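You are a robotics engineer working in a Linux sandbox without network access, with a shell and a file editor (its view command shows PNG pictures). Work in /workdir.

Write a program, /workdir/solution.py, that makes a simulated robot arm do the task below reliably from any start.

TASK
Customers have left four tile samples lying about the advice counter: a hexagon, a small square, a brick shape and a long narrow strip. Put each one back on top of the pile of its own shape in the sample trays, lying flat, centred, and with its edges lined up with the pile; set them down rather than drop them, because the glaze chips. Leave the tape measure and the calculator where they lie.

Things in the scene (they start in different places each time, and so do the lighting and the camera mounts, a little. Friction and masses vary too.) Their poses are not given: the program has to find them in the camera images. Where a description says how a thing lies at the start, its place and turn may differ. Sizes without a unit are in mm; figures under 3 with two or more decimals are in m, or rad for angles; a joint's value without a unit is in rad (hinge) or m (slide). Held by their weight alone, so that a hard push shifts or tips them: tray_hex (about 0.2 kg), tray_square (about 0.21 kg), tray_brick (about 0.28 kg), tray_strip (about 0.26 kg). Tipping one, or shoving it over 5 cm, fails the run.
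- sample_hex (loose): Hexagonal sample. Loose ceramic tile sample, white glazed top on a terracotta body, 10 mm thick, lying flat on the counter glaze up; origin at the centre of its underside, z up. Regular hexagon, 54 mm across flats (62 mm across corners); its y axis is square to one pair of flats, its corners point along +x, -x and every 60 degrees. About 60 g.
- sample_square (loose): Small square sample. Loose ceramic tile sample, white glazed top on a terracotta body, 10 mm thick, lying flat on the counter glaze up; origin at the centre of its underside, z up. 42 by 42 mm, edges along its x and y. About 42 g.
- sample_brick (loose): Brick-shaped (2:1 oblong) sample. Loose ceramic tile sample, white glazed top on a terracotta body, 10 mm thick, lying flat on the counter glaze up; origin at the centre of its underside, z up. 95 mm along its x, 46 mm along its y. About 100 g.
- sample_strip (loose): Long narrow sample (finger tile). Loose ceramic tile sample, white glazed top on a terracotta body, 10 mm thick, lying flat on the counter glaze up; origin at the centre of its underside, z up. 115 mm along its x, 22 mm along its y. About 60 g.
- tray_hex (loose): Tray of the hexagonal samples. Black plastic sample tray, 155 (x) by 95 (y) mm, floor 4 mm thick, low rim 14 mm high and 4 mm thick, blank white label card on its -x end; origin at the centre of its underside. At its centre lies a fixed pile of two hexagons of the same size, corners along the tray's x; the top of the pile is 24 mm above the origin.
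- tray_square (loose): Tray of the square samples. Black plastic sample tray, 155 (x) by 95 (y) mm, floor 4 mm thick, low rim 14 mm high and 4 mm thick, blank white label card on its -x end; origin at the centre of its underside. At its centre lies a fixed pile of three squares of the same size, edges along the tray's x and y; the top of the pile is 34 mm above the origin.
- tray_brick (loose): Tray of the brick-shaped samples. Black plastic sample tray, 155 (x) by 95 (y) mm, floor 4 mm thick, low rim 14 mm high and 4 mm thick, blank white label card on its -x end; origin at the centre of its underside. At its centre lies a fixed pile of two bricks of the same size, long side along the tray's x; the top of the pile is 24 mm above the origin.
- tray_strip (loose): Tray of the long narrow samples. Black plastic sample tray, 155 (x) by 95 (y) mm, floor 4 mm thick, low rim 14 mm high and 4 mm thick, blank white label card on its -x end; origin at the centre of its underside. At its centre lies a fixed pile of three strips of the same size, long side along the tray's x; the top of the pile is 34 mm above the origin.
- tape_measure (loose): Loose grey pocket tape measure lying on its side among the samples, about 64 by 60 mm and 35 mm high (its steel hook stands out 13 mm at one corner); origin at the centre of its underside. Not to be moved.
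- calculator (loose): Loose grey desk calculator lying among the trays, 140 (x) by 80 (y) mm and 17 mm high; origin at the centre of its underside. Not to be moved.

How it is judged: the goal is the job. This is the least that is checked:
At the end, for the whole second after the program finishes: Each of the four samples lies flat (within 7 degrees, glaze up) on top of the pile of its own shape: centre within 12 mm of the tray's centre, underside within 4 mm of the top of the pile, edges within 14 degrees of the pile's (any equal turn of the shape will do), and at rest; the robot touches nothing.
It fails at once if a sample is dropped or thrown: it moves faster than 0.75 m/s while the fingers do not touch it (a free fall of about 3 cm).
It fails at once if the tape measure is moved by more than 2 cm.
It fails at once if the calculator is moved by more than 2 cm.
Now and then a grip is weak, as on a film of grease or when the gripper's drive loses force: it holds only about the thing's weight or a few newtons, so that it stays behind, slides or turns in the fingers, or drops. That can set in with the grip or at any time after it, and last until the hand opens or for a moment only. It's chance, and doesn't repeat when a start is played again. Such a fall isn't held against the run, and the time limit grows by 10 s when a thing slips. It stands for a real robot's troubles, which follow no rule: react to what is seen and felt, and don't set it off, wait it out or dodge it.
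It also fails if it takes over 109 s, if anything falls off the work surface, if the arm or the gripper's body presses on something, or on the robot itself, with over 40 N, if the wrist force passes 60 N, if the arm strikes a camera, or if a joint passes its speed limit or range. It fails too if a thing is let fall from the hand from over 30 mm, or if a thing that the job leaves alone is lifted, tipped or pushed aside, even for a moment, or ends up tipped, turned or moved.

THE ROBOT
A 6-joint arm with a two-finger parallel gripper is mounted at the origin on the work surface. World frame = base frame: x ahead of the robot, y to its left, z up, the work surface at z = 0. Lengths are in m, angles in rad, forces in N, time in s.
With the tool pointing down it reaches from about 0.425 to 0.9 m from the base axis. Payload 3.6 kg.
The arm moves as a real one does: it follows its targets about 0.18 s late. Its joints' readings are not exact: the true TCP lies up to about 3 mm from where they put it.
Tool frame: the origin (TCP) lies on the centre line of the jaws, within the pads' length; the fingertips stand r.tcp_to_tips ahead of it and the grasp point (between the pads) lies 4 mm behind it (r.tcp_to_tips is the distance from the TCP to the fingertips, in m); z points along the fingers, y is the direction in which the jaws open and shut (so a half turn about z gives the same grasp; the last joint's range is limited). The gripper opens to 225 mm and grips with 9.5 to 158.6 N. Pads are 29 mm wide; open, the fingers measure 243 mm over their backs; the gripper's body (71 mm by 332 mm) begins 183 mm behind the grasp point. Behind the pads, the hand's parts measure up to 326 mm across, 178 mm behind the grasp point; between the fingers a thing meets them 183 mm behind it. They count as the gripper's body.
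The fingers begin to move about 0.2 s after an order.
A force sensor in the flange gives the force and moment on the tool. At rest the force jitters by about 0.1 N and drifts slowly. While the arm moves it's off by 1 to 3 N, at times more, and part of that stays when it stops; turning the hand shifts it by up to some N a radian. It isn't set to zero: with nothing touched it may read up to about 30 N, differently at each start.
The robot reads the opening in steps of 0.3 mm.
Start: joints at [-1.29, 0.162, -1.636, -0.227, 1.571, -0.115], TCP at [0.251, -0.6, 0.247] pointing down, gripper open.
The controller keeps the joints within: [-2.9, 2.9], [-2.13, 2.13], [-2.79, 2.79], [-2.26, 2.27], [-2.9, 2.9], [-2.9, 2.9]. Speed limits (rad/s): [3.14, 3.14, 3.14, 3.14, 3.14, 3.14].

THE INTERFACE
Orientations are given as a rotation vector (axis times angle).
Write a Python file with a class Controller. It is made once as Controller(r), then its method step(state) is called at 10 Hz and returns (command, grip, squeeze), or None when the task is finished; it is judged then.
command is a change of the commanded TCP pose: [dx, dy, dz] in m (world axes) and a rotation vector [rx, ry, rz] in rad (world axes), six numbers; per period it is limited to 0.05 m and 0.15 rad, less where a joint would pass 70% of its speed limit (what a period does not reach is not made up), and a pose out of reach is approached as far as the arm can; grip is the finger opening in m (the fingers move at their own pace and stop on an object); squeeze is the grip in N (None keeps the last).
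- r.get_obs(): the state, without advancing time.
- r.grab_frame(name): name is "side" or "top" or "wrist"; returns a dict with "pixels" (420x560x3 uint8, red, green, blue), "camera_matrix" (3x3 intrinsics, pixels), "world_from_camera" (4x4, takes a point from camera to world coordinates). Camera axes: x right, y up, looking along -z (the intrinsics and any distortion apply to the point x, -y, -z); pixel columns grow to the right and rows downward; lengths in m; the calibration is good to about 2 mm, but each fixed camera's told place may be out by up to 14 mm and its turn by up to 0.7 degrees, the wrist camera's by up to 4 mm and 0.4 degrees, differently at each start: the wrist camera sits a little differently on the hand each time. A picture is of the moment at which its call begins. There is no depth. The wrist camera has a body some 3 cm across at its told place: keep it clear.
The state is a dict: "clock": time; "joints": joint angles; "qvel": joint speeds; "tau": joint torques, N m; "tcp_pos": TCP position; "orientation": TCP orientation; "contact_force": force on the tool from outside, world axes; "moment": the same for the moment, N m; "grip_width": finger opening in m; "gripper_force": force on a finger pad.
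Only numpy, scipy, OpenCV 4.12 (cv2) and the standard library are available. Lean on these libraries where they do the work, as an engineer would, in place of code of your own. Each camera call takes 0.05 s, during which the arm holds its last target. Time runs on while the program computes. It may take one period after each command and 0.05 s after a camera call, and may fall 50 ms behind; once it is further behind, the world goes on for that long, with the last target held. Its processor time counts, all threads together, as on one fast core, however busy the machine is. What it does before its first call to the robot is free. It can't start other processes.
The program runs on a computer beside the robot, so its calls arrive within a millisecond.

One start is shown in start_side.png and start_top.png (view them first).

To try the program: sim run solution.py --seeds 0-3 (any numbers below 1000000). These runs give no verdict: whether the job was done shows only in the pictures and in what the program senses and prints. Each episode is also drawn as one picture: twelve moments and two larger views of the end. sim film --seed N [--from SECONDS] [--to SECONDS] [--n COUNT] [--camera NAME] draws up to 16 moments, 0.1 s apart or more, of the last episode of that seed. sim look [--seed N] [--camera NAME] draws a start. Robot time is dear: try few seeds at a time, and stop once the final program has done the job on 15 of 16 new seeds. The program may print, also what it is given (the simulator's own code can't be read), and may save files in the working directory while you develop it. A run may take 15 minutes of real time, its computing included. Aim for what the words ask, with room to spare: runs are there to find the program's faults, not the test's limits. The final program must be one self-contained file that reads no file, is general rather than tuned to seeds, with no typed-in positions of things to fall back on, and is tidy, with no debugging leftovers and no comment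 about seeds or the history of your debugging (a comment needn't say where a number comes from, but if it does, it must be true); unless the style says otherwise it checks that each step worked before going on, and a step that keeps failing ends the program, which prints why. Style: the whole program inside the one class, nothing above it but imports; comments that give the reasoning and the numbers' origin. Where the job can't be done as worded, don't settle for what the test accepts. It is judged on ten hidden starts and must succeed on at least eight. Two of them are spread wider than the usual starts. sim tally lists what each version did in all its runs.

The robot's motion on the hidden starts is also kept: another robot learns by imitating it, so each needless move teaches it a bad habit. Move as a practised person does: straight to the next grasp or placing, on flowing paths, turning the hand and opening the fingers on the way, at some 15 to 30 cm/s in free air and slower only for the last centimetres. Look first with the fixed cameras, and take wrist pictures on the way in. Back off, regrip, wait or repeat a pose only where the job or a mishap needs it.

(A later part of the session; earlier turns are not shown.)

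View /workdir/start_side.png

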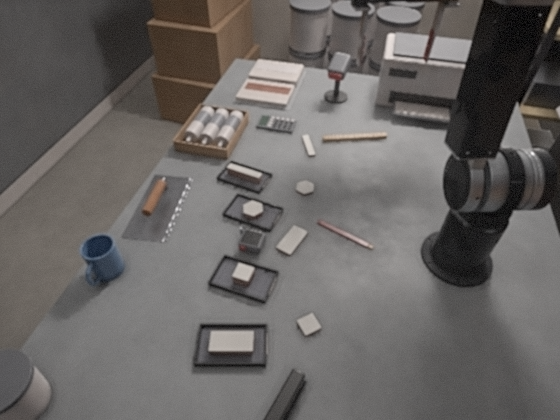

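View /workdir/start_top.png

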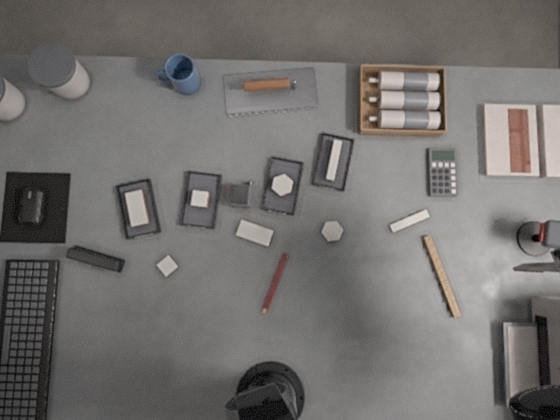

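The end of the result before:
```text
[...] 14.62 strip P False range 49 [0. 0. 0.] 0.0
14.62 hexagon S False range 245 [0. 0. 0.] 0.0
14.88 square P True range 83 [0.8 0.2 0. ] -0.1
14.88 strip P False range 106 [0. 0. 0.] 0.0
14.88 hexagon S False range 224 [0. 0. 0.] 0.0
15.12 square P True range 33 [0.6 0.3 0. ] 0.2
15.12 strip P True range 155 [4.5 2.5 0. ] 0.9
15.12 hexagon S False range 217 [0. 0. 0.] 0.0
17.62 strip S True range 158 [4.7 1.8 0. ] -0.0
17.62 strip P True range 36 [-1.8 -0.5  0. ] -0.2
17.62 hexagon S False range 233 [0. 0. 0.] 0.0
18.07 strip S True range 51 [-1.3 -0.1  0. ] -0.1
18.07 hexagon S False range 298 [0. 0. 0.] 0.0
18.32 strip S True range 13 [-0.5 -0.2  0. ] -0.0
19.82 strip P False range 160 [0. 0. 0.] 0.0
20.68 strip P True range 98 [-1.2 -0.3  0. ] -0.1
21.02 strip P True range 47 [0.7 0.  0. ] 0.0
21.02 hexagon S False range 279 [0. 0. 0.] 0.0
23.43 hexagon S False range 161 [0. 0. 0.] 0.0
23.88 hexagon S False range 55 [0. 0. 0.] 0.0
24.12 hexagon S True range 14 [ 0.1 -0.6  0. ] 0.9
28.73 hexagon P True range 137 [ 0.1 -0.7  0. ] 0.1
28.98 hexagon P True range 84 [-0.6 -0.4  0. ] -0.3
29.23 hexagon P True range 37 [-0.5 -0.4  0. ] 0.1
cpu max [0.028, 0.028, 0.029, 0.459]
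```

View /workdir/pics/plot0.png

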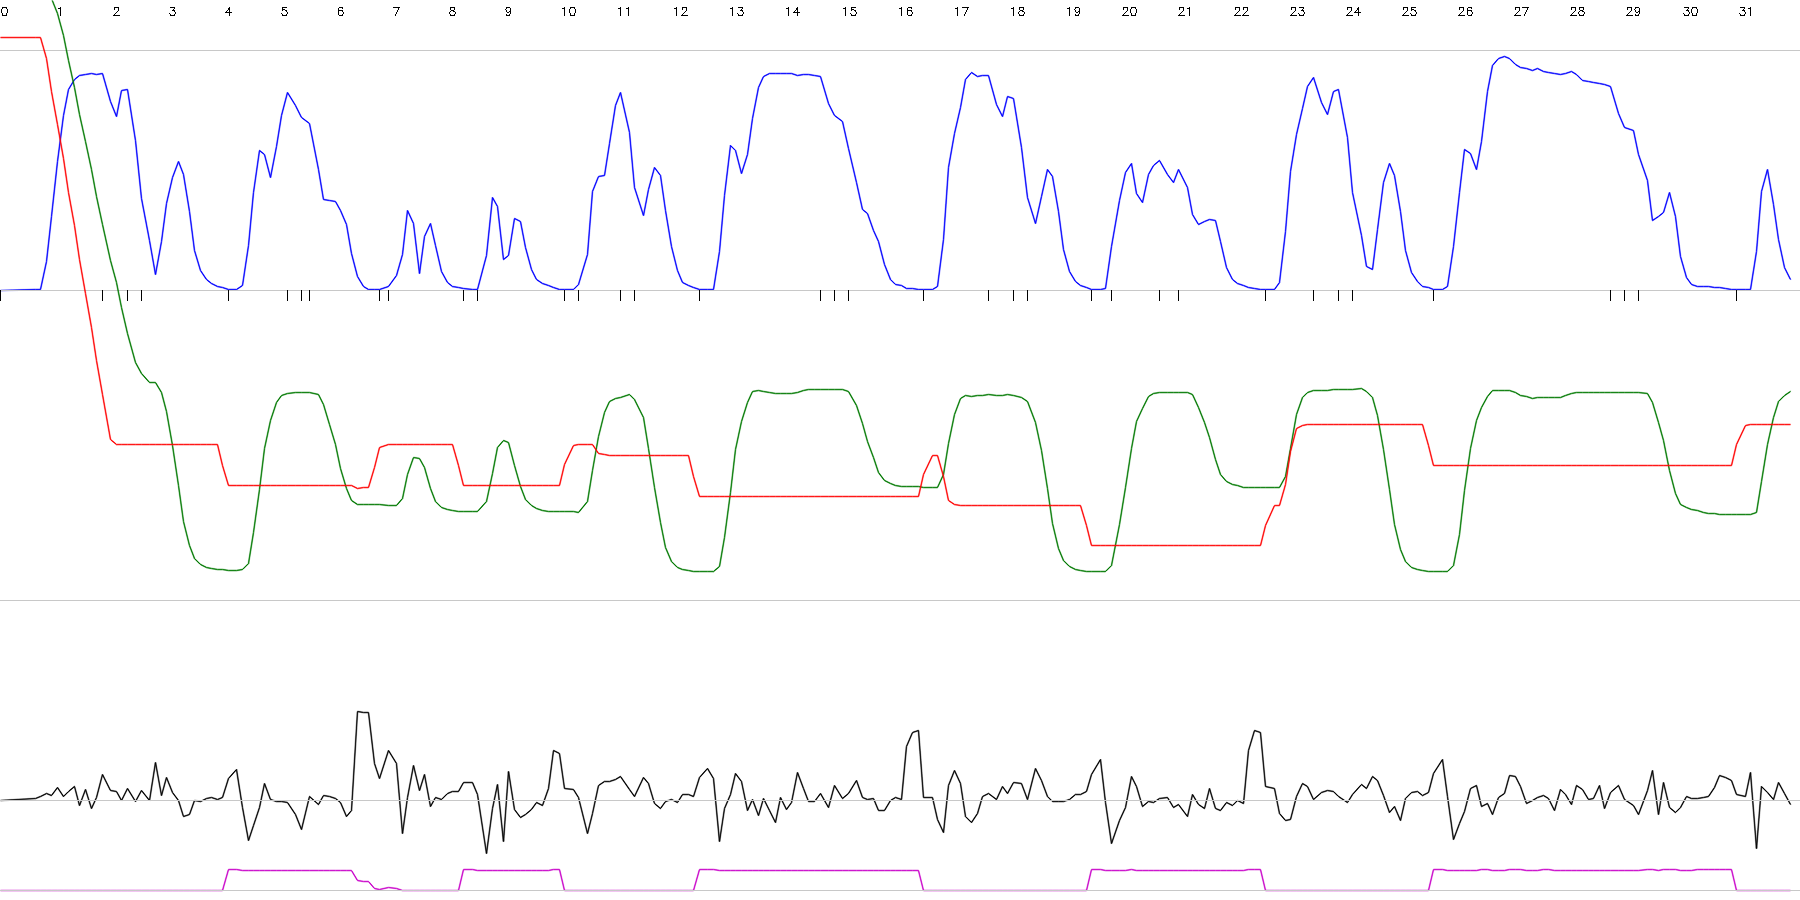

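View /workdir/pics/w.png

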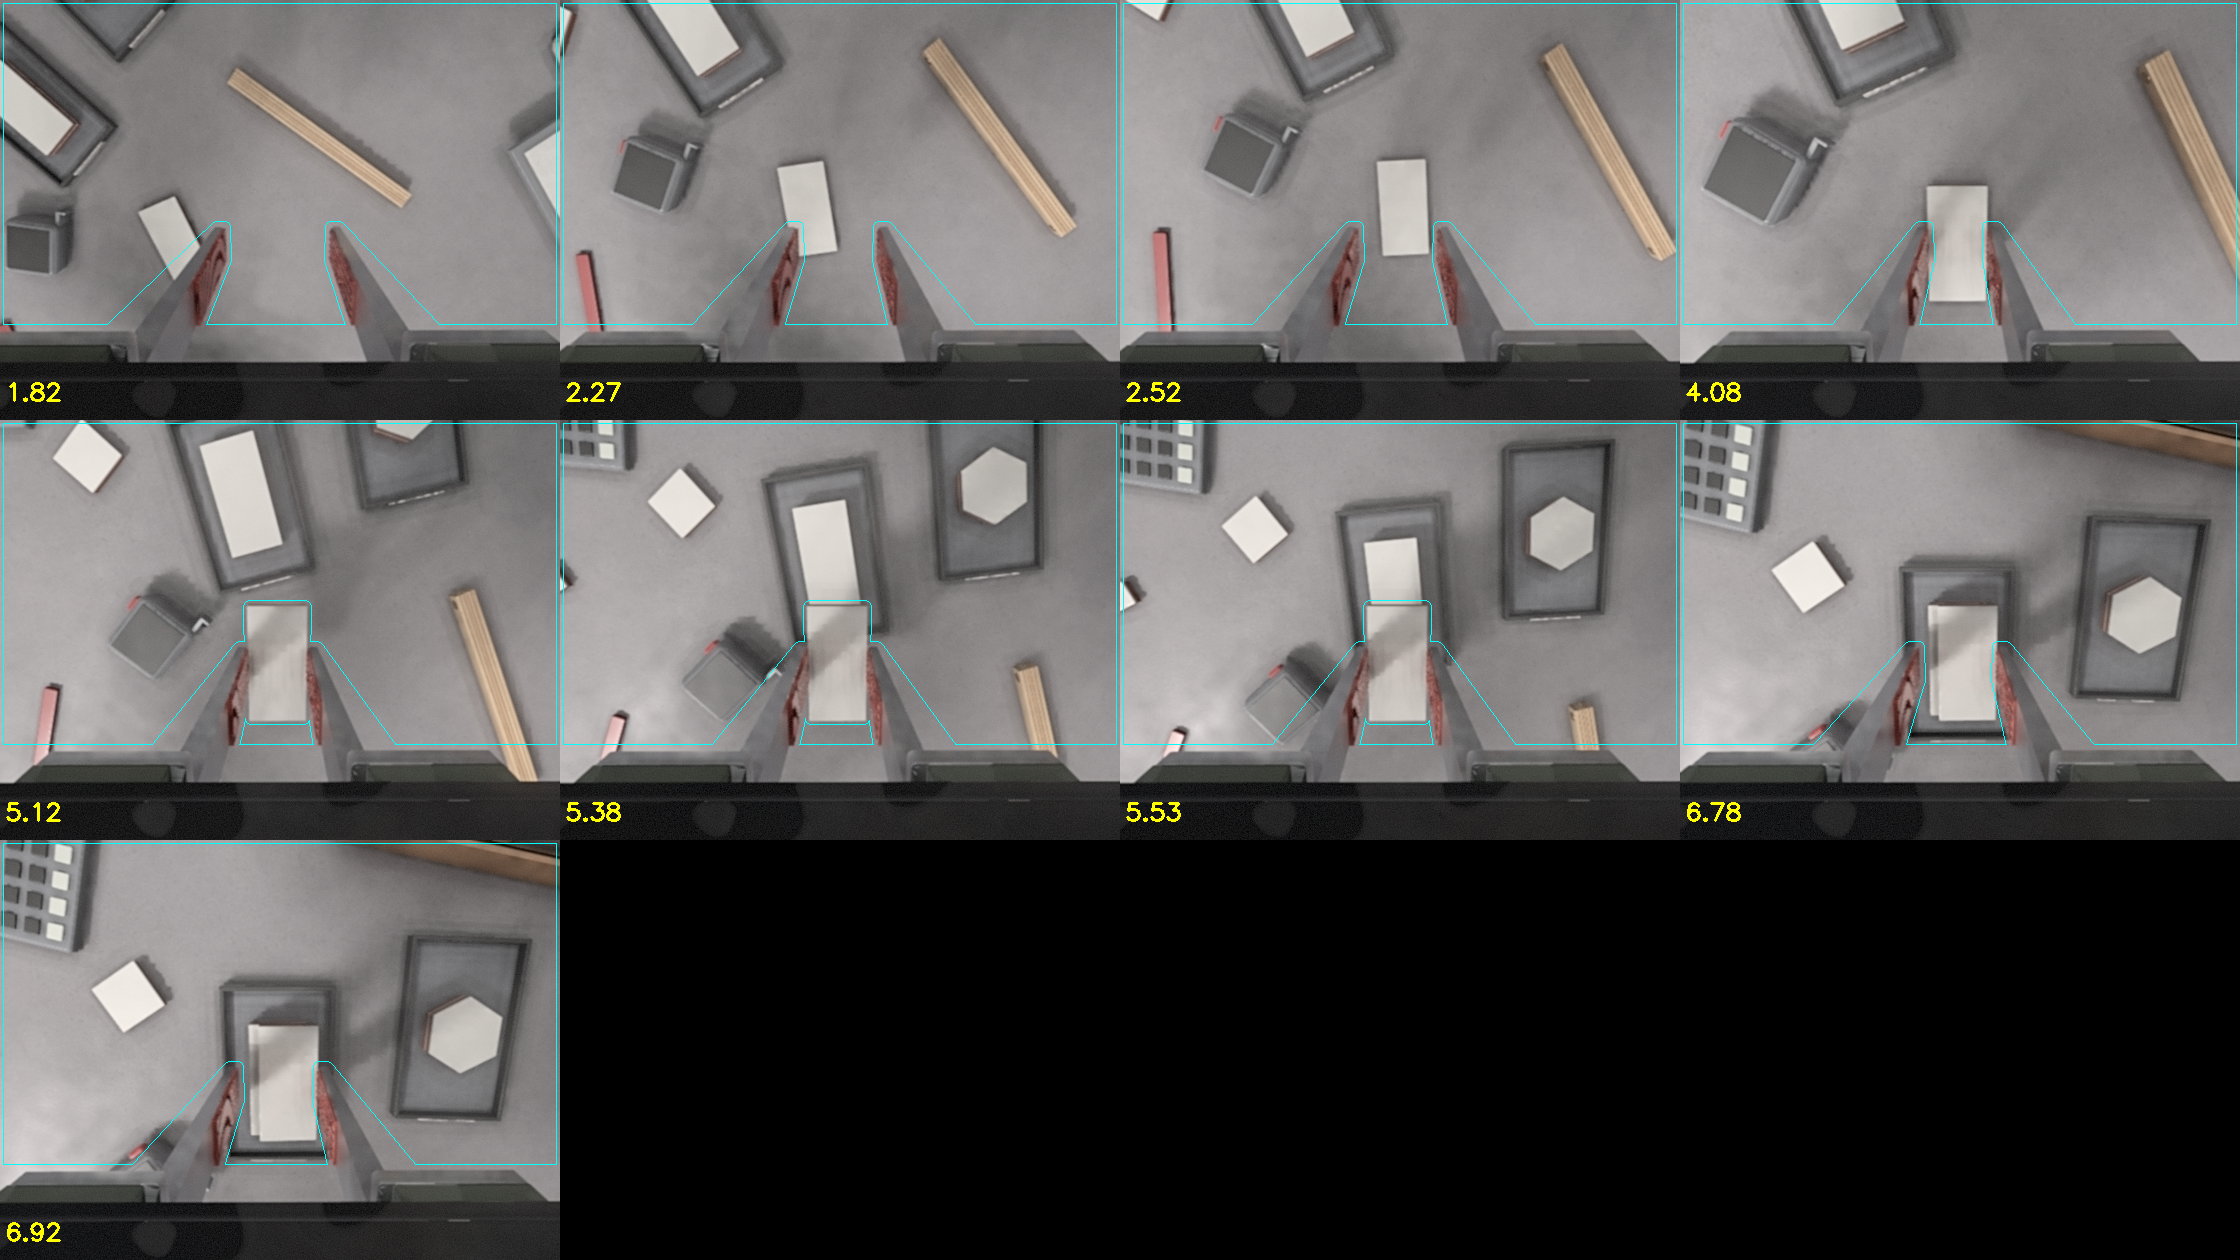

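```bash
cd /workdir; cat > lg.py <<'E'
import pickle,sys,numpy as np
np.set_printoptions(precision=1,suppress=True,linewidth=200)
L,V,E=pickle.load(open('data/r_%s.pkl'%sys.argv[1],'rb'))
for st,c,g,sq,h,_ in L:
    if float(sys.argv[2])<=st['clock']<=float(sys.argv[3]): print('%.2f'%st['clock'],'cmd',c[:3]*1e3,np.degrees(c[3:]),'pos',st['tcp_pos']*1e3,'F',st['contact_force']-L[0][0]['contact_force'],'w %.1f gf %.1f | %.0f %.0f'%(st['grip_width']*1e3,st['gripper_force'],g*1e3,sq),h)
E
python3 lg.py 33906 3.3 10.3; python3 lg.py 33906 29.4 31.2;sim film --seed 1 --from 5.8 --to 6.9 --n 12 --camera wrist
```

View /workdir/pics/part_1_0.png

```text
3.38 cmd [ 330.6 -263.5   11.3] [  0.   -0.  -11.1] pos [ 333.  -263.5   21.7] F [ 1.9  4.5 -1.4] w 62.0 gf 0.0 | 62 20 False
3.48 cmd [ 330.6 -263.5   11.3] [  0.   -0.  -11.1] pos [ 332.9 -263.4   16.7] F [ 2.7  4.9 -0.1] w 62.0 gf 0.0 | 62 20 False
3.58 cmd [ 330.6 -263.5   11.3] [  0.   -0.  -11.1] pos [ 332.3 -263.6   14.3] F [ 2.4  4.8 -0.2] w 62.0 gf 0.0 | 62 20 False
3.67 cmd [ 330.6 -263.5   11.3] [  0.   -0.  -11.1] pos [ 331.7 -263.8   13.2] F [2.2 4.7 0.1] w 62.0 gf 0.0 | 36 20 False
3.77 cmd [ 330.6 -263.5   11.3] [  0.   -0.  -11.1] pos [ 331.2 -263.9   12.6] F [2.4 5.1 0.3] w 62.0 gf 0.0 | 36 20 False
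3.88 cmd [ 330.6 -263.5   11.3] [  0.   -0.  -11.1] pos [ 330.9 -264.    12.3] F [2.2 5.3 0.1] w 62.0 gf 0.0 | 36 20 False
3.98 cmd [ 330.6 -263.5   11.3] [  0.   -0.  -11.1] pos [ 330.7 -264.    12. ] F [2.4 5.2 0.2] w 53.7 gf 0.0 | 36 20 False
4.08 cmd [ 330.6 -264.1   13.6] [  0.   -0.  -11.1] pos [ 330.6 -264.1   12. ] F [2.  6.  2.1] w 45.7 gf 20.0 | 36 20 True
4.22 cmd [ 330.6 -264.1   23.2] [  0.   -0.  -11.1] pos [ 330.7 -264.1   12. ] F [2.  6.3 3.1] w 45.7 gf 20.0 | 36 20 True
4.33 cmd [ 330.6 -264.1   42.1] [  0.   -0.  -11.1] pos [ 330.3 -263.6   12.1] F [ 4.3  3.5 -0.7] w 45.7 gf 20.0 | 36 20 True
4.42 cmd [ 331.5 -263.9   63.7] [  0.   0. -11.] pos [ 327.  -259.9   14.7] F [ 1.5  4.6 -4.1] w 45.7 gf 20.0 | 36 20 True
4.53 cmd [ 337.1 -263.    79.1] [  0.    0.  -10.4] pos [ 327.  -260.    26.9] F [ 3.9  5.4 -2.6] w 45.7 gf 20.0 | 36 20 True
4.62 cmd [ 350.5 -260.8   84.7] [ 0.   0.  -8.9] pos [ 328.  -261.    44.2] F [ 3.7  4.9 -0.8] w 45.7 gf 20.0 | 36 20 True
4.72 cmd [ 371.5 -257.4   85. ] [ 0.   0.  -6.7] pos [ 331.4 -261.8   60.8] F [0.8 3.8 1.7] w 45.7 gf 20.0 | 36 20 True
4.83 cmd [ 397.3 -253.2   85. ] [ 0.   0.  -3.9] pos [ 340.2 -260.8   71.7] F [0.1 4.8 0. ] w 45.7 gf 20.0 | 36 20 True
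4.92 cmd [ 423.9 -248.9   85. ] [ 0.  0. -1.] pos [ 356.5 -259.4   79.2] F [-0.5  4.8 -0.1] w 45.7 gf 20.0 | 36 20 True
5.03 cmd [ 450.6 -244.6   85. ] [0.  0.  1.8] pos [ 377.9 -256.5   81.9] F [ 0.3  4.  -0.2] w 45.7 gf 20.0 | 36 20 True
5.12 cmd [ 477.3 -240.2   85. ] [0.  0.  4.8] pos [ 402.3 -252.8   82.7] F [ 1.9  4.3 -0.3] w 45.7 gf 20.0 | 36 20 True
5.28 cmd [ 502.4 -235.7   85. ] [0.  0.  7.8] pos [ 436.5 -247.3   83.1] F [ 1.5  4.7 -1.5] w 45.7 gf 20.0 | 36 20 True
5.38 cmd [ 521.7 -232.5   84.1] [ 0.  0. 10.] pos [ 457.7 -243.7   82.9] F [ 0.2  5.3 -3. ] w 45.7 gf 20.0 | 36 20 True
5.53 cmd [ 532.8 -231.2   78.3] [ 0.   0.  11.1] pos [ 488.6 -238.8   83. ] F [2.5 6.1 0.4] w 45.7 gf 20.0 | 36 20 True
5.67 cmd [ 536.7 -231.    66.8] [ 0.   0.  11.6] pos [ 510.8 -235.    82.1] F [ 2.1  6.9 -0.5] w 45.7 gf 20.0 | 36 20 True
5.78 cmd [ 537. -231.   53.] [ 0.   0.  11.6] pos [ 521.3 -232.4   78.4] F [2.4 7.5 0.5] w 45.7 gf 20.0 | 36 20 True
5.88 cmd [ 537.  -231.    42.3] [ 0.   0.  11.6] pos [ 528.8 -230.8   70.3] F [2.6 6.9 0.3] w 45.7 gf 20.0 | 36 20 True
5.97 cmd [ 537.  -231.    37.5] [ 0.   0.  11.6] pos [ 536.  -232.3   62.1] F [2.  5.9 0.2] w 45.7 gf 20.0 | 36 20 True
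6.08 cmd [ 537.  -231.    36.8] [ 0.   0.  11.6] pos [ 539.2 -233.2   52.7] F [ 2.7  5.7 -0.2] w 45.7 gf 20.0 | 36 20 True
6.17 cmd [ 537.  -231.    36.5] [ 0.   0.  11.6] pos [ 539.1 -232.7   44.5] F [ 1.5  6.6 -1.6] w 45.7 gf 20.0 | 36 20 True
6.28 cmd [ 537.  -231.    36.2] [ 0.   0.  11.6] pos [ 538.5 -232.    40. ] F [ 1.5  6.8 -1. ] w 45.7 gf 20.0 | 36 20 True
6.38 cmd [ 537.  -231.    38.3] [ 0.   0.  11.6] pos [ 538.3 -231.6   38.3] F [-0.4  9.7  8.9] w 44.6 gf 9.9 | 62 20 False
6.47 cmd [ 537.  -231.    38.3] [ 0.   0.  11.6] pos [ 538.8 -231.7   38.2] F [0.5 9.  8.8] w 44.9 gf 8.4 | 62 20 False
6.58 cmd [ 537.  -231.    38.3] [ 0.   0.  11.6] pos [ 538.8 -231.7   38.2] F [0.3 8.4 8.7] w 44.9 gf 8.4 | 62 20 False
6.67 cmd [ 537.  -231.    38.3] [ 0.   0.  11.6] pos [ 538.8 -231.7   38.2] F [1.3 7.5 3.7] w 53.2 gf 1.3 | 62 20 False
6.78 cmd [ 537.  -231.    40.3] [ 0.   0.  11.6] pos [ 538.7 -231.6   38.2] F [1.6 7.5 2.1] w 60.9 gf 0.6 | 62 20 False
6.92 cmd [ 537.5 -232.7   50.1] [ 0.   0.  11.6] pos [ 538.3 -231.4   37.9] F [2.7 5.1 4.9] w 62.0 gf 2.1 | 62 20 False
7.08 cmd [ 539.  -237.8   61.5] [ 0.   0.  11.6] pos [ 536.  -230.    37.6] F [4.1 5.5 3.6] w 62.0 gf 1.7 | 62 20 False
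7.17 cmd [ 539.4 -239.5   62.9] [ 0.   0.  11.6] pos [ 533.3 -228.4   40.7] F [-0.3  8.5 -3.3] w 62.0 gf 0.0 | 62 20 False
7.28 cmd [ 539.4 -239.5   52.6] [ 0.   0.  11.6] pos [ 535.7 -230.6   50.1] F [2.1 6.  0.3] w 62.0 gf 0.0 | 62 20 False
7.38 cmd [ 539.4 -239.5   41.3] [ 0.   0.  11.6] pos [ 538.4 -234.4   57. ] F [1.4 6.2 3.5] w 62.0 gf 0.0 | 62 20 False
7.47 cmd [ 539.4 -239.5   36.1] [ 0.   0.  11.6] pos [ 538.9 -236.4   56.7] F [-0.1  8.   0.9] w 62.0 gf 0.0 | 62 20 False
7.58 cmd [ 539.4 -239.5   35.3] [ 0.   0.  11.6] pos [ 543.  -240.    52.9] F [2.4 5.8 2.6] w 62.0 gf 0.0 | 62 20 False
7.67 cmd [ 539.4 -239.5   35.3] [ 0.   0.  11.6] pos [ 542.2 -240.2   44.6] F [ 2.   5.4 -0.7] w 62.0 gf 0.0 | 62 20 False
7.78 cmd [ 539.4 -239.5   35.3] [ 0.   0.  11.6] pos [ 540.9 -239.7   39.2] F [1.7 6.4 0.3] w 62.0 gf 0.0 | 62 20 False
7.88 cmd [ 539.4 -239.5   35.3] [ 0.   0.  11.6] pos [ 540.3 -239.5   37. ] F [1.8 6.8 0.1] w 62.0 gf 0.0 | 36 20 False
7.97 cmd [ 539.4 -239.5   35.3] [ 0.   0.  11.6] pos [ 540.  -239.4   36. ] F [2.1 6.6 0.7] w 62.0 gf 0.0 | 36 20 False
8.07 cmd [ 539.4 -239.5   35.3] [ 0.   0.  11.6] pos [ 539.8 -239.3   35.6] F [1.7 6.7 0.9] w 62.0 gf 0.0 | 36 20 False
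8.18 cmd [ 539.4 -239.5   35.3] [ 0.   0.  11.6] pos [ 539.7 -239.3   35.4] F [2.1 7.  0.8] w 53.7 gf 0.0 | 36 20 False
8.28 cmd [ 539.6 -239.2   37.2] [ 0.   0.  11.6] pos [ 539.6 -239.2   35.3] F [1.5 6.4 1.7] w 45.7 gf 20.0 | 36 20 True
8.43 cmd [ 539.6 -239.2   47.8] [ 0.   0.  11.6] pos [ 539.6 -239.2   35.3] F [1.6 6.2 1.7] w 45.7 gf 20.0 | 36 20 True
8.53 cmd [ 539.7 -237.5   64.4] [-0.   0.  11.6] pos [ 539.5 -239.2   35.3] F [4.5 5.1 0.5] w 45.7 gf 20.0 | 36 20 True
8.68 cmd [ 540.2 -232.1   73.1] [-0.   0.  11.7] pos [ 535.2 -236.5   39.3] F [ 0.7  6.8 -5.4] w 45.7 gf 20.0 | 36 20 True
8.78 cmd [ 540.3 -230.4   66.6] [-0.   0.  11.7] pos [ 536.1 -237.1   50.8] F [ 2.5  6.2 -0.9] w 45.7 gf 20.0 | 36 20 True
8.88 cmd [ 540.3 -230.4   52.8] [-0.   0.  11.7] pos [ 536.7 -236.    61.2] F [1.2 5.9 1.6] w 45.7 gf 20.0 | 36 20 True
8.97 cmd [ 540.3 -230.4   41.9] [-0.   0.  11.7] pos [ 537.9 -233.6   64. ] F [-0.8  7.5 -4.2] w 45.7 gf 20.0 | 36 20 True
9.07 cmd [ 540.3 -230.4   36.9] [-0.   0.  11.7] pos [ 542.  -233.9   62.9] F [2.4 5.9 2.9] w 45.7 gf 20.0 | 36 20 True
9.18 cmd [ 540.3 -230.4   36.1] [-0.   0.  11.7] pos [ 542.7 -233.4   54. ] F [ 2.1  7.  -1. ] w 45.7 gf 20.0 | 36 20 True
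9.28 cmd [ 540.3 -230.4   35.8] [-0.   0.  11.7] pos [ 542.  -232.4   45.5] F [ 1.6  7.2 -1.7] w 45.7 gf 20.0 | 36 20 True
9.38 cmd [ 540.3 -230.4   35.5] [-0.   0.  11.7] pos [ 541.3 -231.6   40.3] F [ 1.1  6.  -1.5] w 45.7 gf 20.0 | 36 20 True
9.47 cmd [ 540.3 -230.4   35.2] [-0.   0.  11.7] pos [ 540.9 -231.    37.8] F [ 1.6  6.5 -1. ] w 45.7 gf 20.0 | 36 20 True
9.57 cmd [ 540.3 -230.4   34.9] [-0.   0.  11.7] pos [ 540.7 -230.7   36.6] F [ 1.8  7.1 -0.2] w 45.7 gf 20.0 | 36 20 True
9.68 cmd [ 540.3 -230.4   34.6] [-0.   0.  11.7] pos [ 540.6 -230.5   35.9] F [ 2.   6.8 -0.6] w 45.7 gf 20.0 | 36 20 True
9.78 cmd [ 540.3 -230.4   35.3] [-0.   0.  11.7] pos [ 540.4 -230.4   35.3] F [1.2 6.9 1.2] w 45.7 gf 20.0 | 62 20 False
9.88 cmd [ 540.3 -230.4   35.3] [-0.   0.  11.7] pos [ 540.7 -230.5   35.3] F [0.1 7.5 4.9] w 45.7 gf 20.0 | 62 20 False
9.97 cmd [ 540.3 -230.4   35.3] [-0.   0.  11.7] pos [ 540.7 -230.5   35.3] F [0.1 7.5 4.6] w 45.7 gf 20.0 | 62 20 False
10.07 cmd [ 540.3 -230.4   37.2] [-0.   0.  11.7] pos [ 540.7 -230.5   35.3] F [1.6 6.4 1.1] w 54.0 gf 0.0 | 62 20 False
10.22 cmd [ 540.3 -230.4   47.8] [-0.   0.  11.7] pos [ 540.7 -230.5   35.3] F [1.8 6.6 1. ] w 61.8 gf 0.0 | 62 20 False
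29.48 cmd [ 604.  -372.5   52.8] [ 0.  -0.   9.6] pos [ 603.  -363.    79.1] F [2.3 5.4 2.9] w 53.7 gf 20.0 | 44 20 True
29.57 cmd [ 604.  -372.5   41.9] [ 0.  -0.   9.6] pos [ 602.9 -367.6   71.1] F [ 1.7  6.7 -1.5] w 53.7 gf 20.0 | 44 20 True
29.68 cmd [ 604.  -372.5   36.9] [ 0.  -0.   9.6] pos [ 606.7 -372.8   63.8] F [3.6 5.8 1.7] w 53.7 gf 20.0 | 44 20 True
29.77 cmd [ 604.  -372.5   36.1] [ 0.  -0.   9.6] pos [ 605.9 -373.2   51.6] F [ 0.3  6.7 -0.8] w 53.7 gf 20.0 | 44 20 True
29.88 cmd [ 604.  -372.5   35.8] [ 0.  -0.   9.6] pos [ 604.7 -372.7   42.5] F [ 1.6  6.9 -1.2] w 53.7 gf 20.0 | 44 20 True
29.98 cmd [ 604.  -372.5   35.5] [ 0.  -0.   9.6] pos [ 604.3 -372.5   38.4] F [ 1.8  6.9 -0.7] w 53.7 gf 20.0 | 44 20 True
30.07 cmd [ 604.  -372.5   35.2] [ 0.  -0.   9.6] pos [ 604.3 -372.5   36.8] F [1.9 6.4 0.3] w 53.7 gf 20.0 | 44 20 True
30.18 cmd [ 604.  -372.5   34.9] [ 0.  -0.   9.6] pos [ 604.2 -372.5   36.1] F [1.5 6.8 0.1] w 53.7 gf 20.0 | 44 20 True
30.27 cmd [ 604.  -372.5   34.6] [ 0.  -0.   9.6] pos [ 604.1 -372.5   35.6] F [1.8 6.6 0.1] w 53.7 gf 20.0 | 44 20 True
30.38 cmd [ 604.  -372.5   34.3] [ 0.  -0.   9.6] pos [ 604.  -372.5   35.2] F [2.  6.8 0.3] w 53.7 gf 20.0 | 44 20 True
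30.48 cmd [ 604.  -372.5   34. ] [ 0.  -0.   9.6] pos [ 603.9 -372.4   34.8] F [2.2 6.9 0.3] w 53.7 gf 20.0 | 44 20 True
30.57 cmd [ 604.  -372.5   33.7] [ 0.  -0.   9.6] pos [ 604.  -372.4   34.5] F [2.  7.  1.2] w 53.7 gf 20.0 | 44 20 True
30.68 cmd [ 604.  -372.5   34.3] [ 0.  -0.   9.6] pos [ 604.  -372.4   34.3] F [1.6 7.5 2.5] w 53.7 gf 20.0 | 70 20 False
30.77 cmd [ 604.  -372.5   34.3] [ 0.  -0.   9.6] pos [ 604.1 -372.4   34.1] F [1.7 7.3 2.3] w 53.7 gf 20.0 | 70 20 False
30.88 cmd [ 604.  -372.5   34.3] [ 0.  -0.   9.6] pos [ 604.  -372.4   34. ] F [2.1 7.2 2. ] w 53.7 gf 20.0 | 70 20 False
30.98 cmd [ 604.  -372.5   36.1] [ 0.  -0.   9.6] pos [ 604.1 -372.5   34.1] F [1.9 6.7 0.6] w 62.0 gf 0.0 | 70 20 False
31.12 cmd [ 604.  -372.5   46.7] [ 0.  -0.   9.6] pos [ 604.  -372.5   34. ] F [1.9 6.9 0.3] w 69.8 gf 0.0 | 70 20 False
picture: /workdir/pics/part_1_1.png
```

```text
The path /workdir/pics/part_1_0.png does not exist. Please provide a valid path.
```

View /workdir/pics/part_1_1.png

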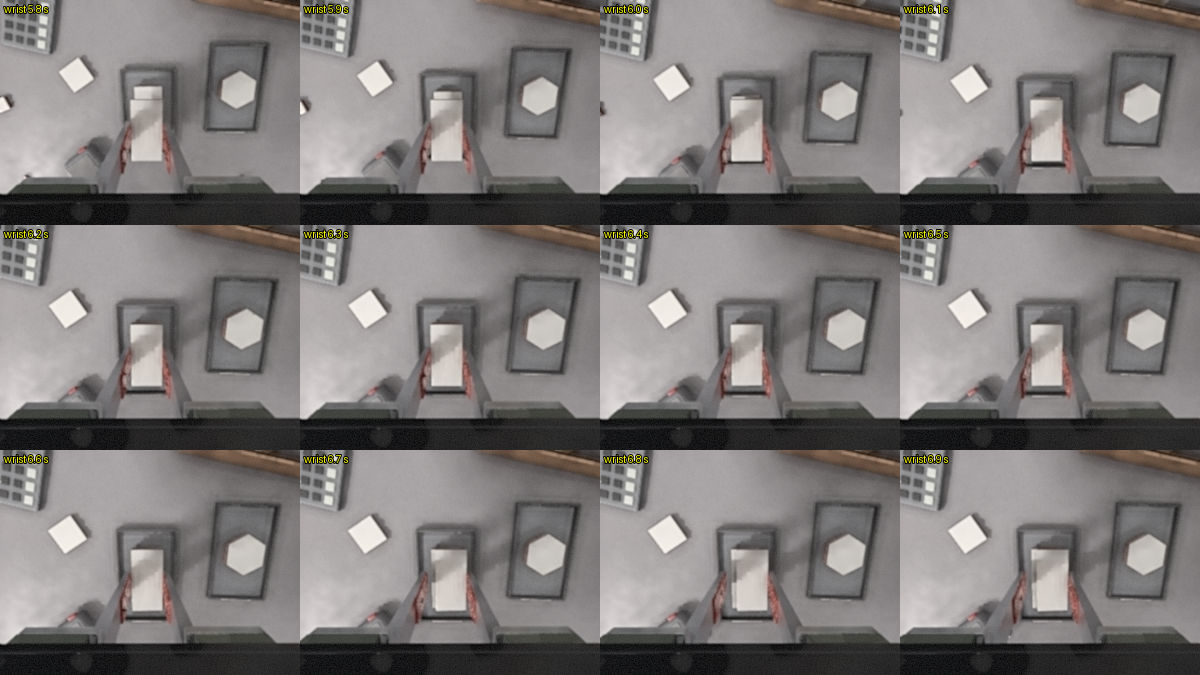

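```bash
cd /workdir; python3 - <<'E'
import pickle,numpy as np
np.set_printoptions(precision=2,suppress=True,linewidth=200)
L,V,E=pickle.load(open('data/r_33906.pkl','rb'))
for a,b in((3.9,4.8),(12.2,13.2),(30.7,31.9)):
    S=[l for l in L if a<=l[0]['clock']<=b];j0=S[0][0]['joints'];print(j0)
    for st,c,*_ in S: print('%.2f'%st['clock'],(c[:3]-S[0][1][:3])*1e3,(st['tcp_pos']-S[0][0]['tcp_pos'])*1e3,(st['joints']-j0)*1e3,st['tau'][1:4])
log,fr,obj=pickle.load(open('data/e1_3390.pkl','rb'))
S=[l for l in log if 10.8<=l[1]['clock']<=11.8];j0=S[0][1]['joints']
for _,st,c,g in S:print('%.2f'%st['clock'],(c[:3]-S[0][2][:3])*1e3,(st['tcp_pos']-S[0][1]['tcp_pos'])*1e3,(st['joints']-j0)*1e3,st['tau'][1:4])
J=np.array([l[0]['joints'] for l in L]);print(J.min(0),J.max(0))
E
```

```text
[-0.85  0.09 -2.64 -1.16  1.57 -0.66]
3.98 [0. 0. 0.] [0. 0. 0.] [0. 0. 0. 0. 0. 0.] [ -2.76   8.3  -18.01]
4.08 [ 0.02 -0.51  2.28] [-0.07 -0.04 -0.07] [-0.2   0.2  -0.03 -0.12  0.01 -0.03] [ -2.21   8.19 -17.86]
4.22 [ 0.02 -0.51 11.91] [-0.05 -0.04 -0.07] [-0.22  0.24 -0.06 -0.23  0.08 -0.03] [-15.97  10.22 -14.66]
4.33 [ 0.02 -0.51 30.8 ] [-0.45  0.4   0.02] [-0.23 -1.67 -0.02  2.76  0.05 -0.01] [-67.48  28.87  -0.97]
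4.42 [ 0.88 -0.37 52.37] [-3.68  4.07  2.68] [ -0.23 -25.95   4.49  40.81   0.03  -0.03] [-71.64  46.87  -2.36]
4.53 [ 6.5   0.54 67.78] [-3.68  4.06 14.82] [ -0.23 -77.32  26.41 115.12   0.02  -0.02] [-64.61  47.24  -1.25]
4.62 [19.82  2.7  73.38] [-2.71  2.97 32.14] [  -0.25 -140.15   60.05  210.82    0.06    0.  ] [-51.11  48.35  -2.75]
4.72 [40.85  6.12 73.7 ] [ 0.64  2.17 48.71] [   4.6  -188.4    97.28  295.18    0.02   -0.03] [-40.08  48.64  -4.59]
[-0.3   0.37 -2.2  -1.    1.57 -1.07]
12.28 [0. 0. 0.] [0. 0. 0.] [0. 0. 0. 0. 0. 0.] [-23.71  12.57 -17.99]
12.38 [0. 0. 0.] [-0.18  0.04 -0.26] [ 0.01  0.34 -0.34 -0.37 -0.05 -0.18] [-23.62  12.51 -17.99]
12.47 [ 0.11 -0.08  1.75] [-0.21  0.05 -0.35] [-0.01  0.5  -0.46 -0.58 -0.03 -0.31] [-22.98  12.28 -17.83]
12.62 [ 0.11 -0.08 11.36] [-0.22  0.06 -0.36] [ 0.01  0.51 -0.52 -0.69 -0.03 -0.43] [-29.9   13.13 -16.1 ]
12.72 [ 0.11 -0.08 30.25] [-0.23  0.05 -0.35] [-0.    0.48 -0.51 -0.61 -0.03 -0.47] [-85.41  23.88  -2.06]
12.82 [-0.02  0.78 51.93] [-4.54  1.37  1.5 ] [ -0.   -10.84   0.07  20.19  -0.04  -0.49] [-93.24  51.27  -4.  ]
12.93 [-0.89  6.4  67.54] [-5.73  1.74 13.26] [  0.02 -40.3   12.15  64.59  -0.05  -0.56] [-87.61  49.33  -2.73]
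13.03 [-2.94 19.75 73.34] [-4.89  2.19 31.25] [  1.18 -79.42  32.45 122.56  -0.02  -0.49] [-79.49  47.46  -2.97]
13.12 [-6.19 40.8  73.7 ] [-4.73  5.63 48.35] [   6.99 -116.48   50.59  176.27   -0.09    1.66] [-72.84  45.36  -3.84]
[-0.66  0.52 -1.81 -0.76  1.57 -0.83]
30.77 [0. 0. 0.] [0. 0. 0.] [0. 0. 0. 0. 0. 0.] [-36.48  17.08 -17.57]
30.88 [0. 0. 0.] [-0.04 -0.   -0.04] [-0.02  0.03 -0.04  0.   -0.03  0.02] [-38.05  17.36 -16.8 ]
30.98 [0.  0.  1.9] [-0.02 -0.02 -0.02] [-0.02  0.03  0.   -0.   -0.04  0.07] [-38.85  17.54 -16.07]
31.12 [ 0.    0.   12.44] [-0.06 -0.03 -0.05] [-0.05  0.03 -0.03  0.03 -0.07  0.02] [-46.41  19.2  -13.57]
31.23 [ 0.    0.   30.12] [-0.1   0.03 -0.07] [-0.03  0.03  0.02  0.27 -0.03  0.03] [-95.09  31.75  -2.09]
31.32 [ 0.    0.   45.03] [-3.84  2.92  0.88] [-0.03 -6.96  0.92 18.64 -0.03  0.02] [-109.29   58.23   -4.72]
31.43 [ 0.    0.   50.52] [-3.93  2.97 13.22] [ -0.05 -26.82  13.78  52.01  -0.06   0.07] [-97.48  52.42  -3.4 ]
31.52 [ 0.    0.   50.75] [-2.91  2.24 28.18] [ -0.02 -48.51  29.99  87.18   0.02   0.01] [-89.7   49.94  -3.79]
31.62 [ 0.    0.   50.75] [-2.39  1.77 38.91] [ -0.06 -63.61  42.36 113.07  -0.05   0.03] [-89.09  50.5   -4.5 ]
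31.73 [ 0.    0.   50.75] [-1.6   1.17 45.15] [ -0.05 -71.57  49.57 125.86  -0.03  -0.02] [-90.41  51.04  -4.44]
31.82 [ 0.    0.   50.75] [-1.16  0.82 47.88] [ -0.07 -74.88  52.75 131.01  -0.03   0.05] [-92.3   52.06  -4.59]
10.80 [0. 0. 0.] [0. 0. 0.] [0. 0. 0. 0. 0. 0.] [-27.16  12.06  -9.49]
10.90 [0.   0.   1.15] [0.02 0.   0.02] [-0.01 -0.04 -0.   -0.    0.04 -0.02] [-27.17  12.06  -9.46]
11.00 [0.   0.   3.47] [ 0.04 -0.02  0.03] [ 0.02 -0.05  0.05  0.02  0.03 -0.  ] [-37.62  13.54  -7.36]
11.10 [0.   0.   4.62] [-0.11  0.13  0.06] [ 0.01 -0.69  0.07  1.07 -0.    0.  ] [-57.15  19.46  -1.93]
11.20 [0.   0.   4.62] [-1.66  1.9   0.01] [ 0.02 -6.58  0.02 11.39  0.02  0.02] [-57.23  31.69  -3.77]
11.30 [0.   0.   4.62] [-3.03  3.42  0.61] [ -0.   -14.41   0.32  22.9    0.     0.  ] [-56.13  40.63  -5.32]
11.40 [0.   0.   4.62] [-2.11  2.39  2.52] [  0.03 -19.53   3.28  28.38  -0.02   0.01] [-55.26  38.76  -4.59]
11.50 [0.   0.   4.62] [-1.16  1.34  3.91] [  0.03 -22.21   5.62  30.85   0.03   0.07] [-55.58  38.86  -4.58]
11.65 [0.   0.   4.62] [-0.48  0.55  4.86] [ -0.   -23.83   7.34  32.41   0.03   0.03] [-55.89  39.09  -4.61]
11.75 [0.   0.   4.62] [-0.24  0.31  5.15] [  0.01 -24.26   7.9   32.84   0.06   0.09] [-55.98  39.16  -4.64]
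[-1.29 -0.23 -2.64 -1.16  1.57 -1.07] [ 0.71  0.52 -1.64 -0.23  1.57  1.  ]
```

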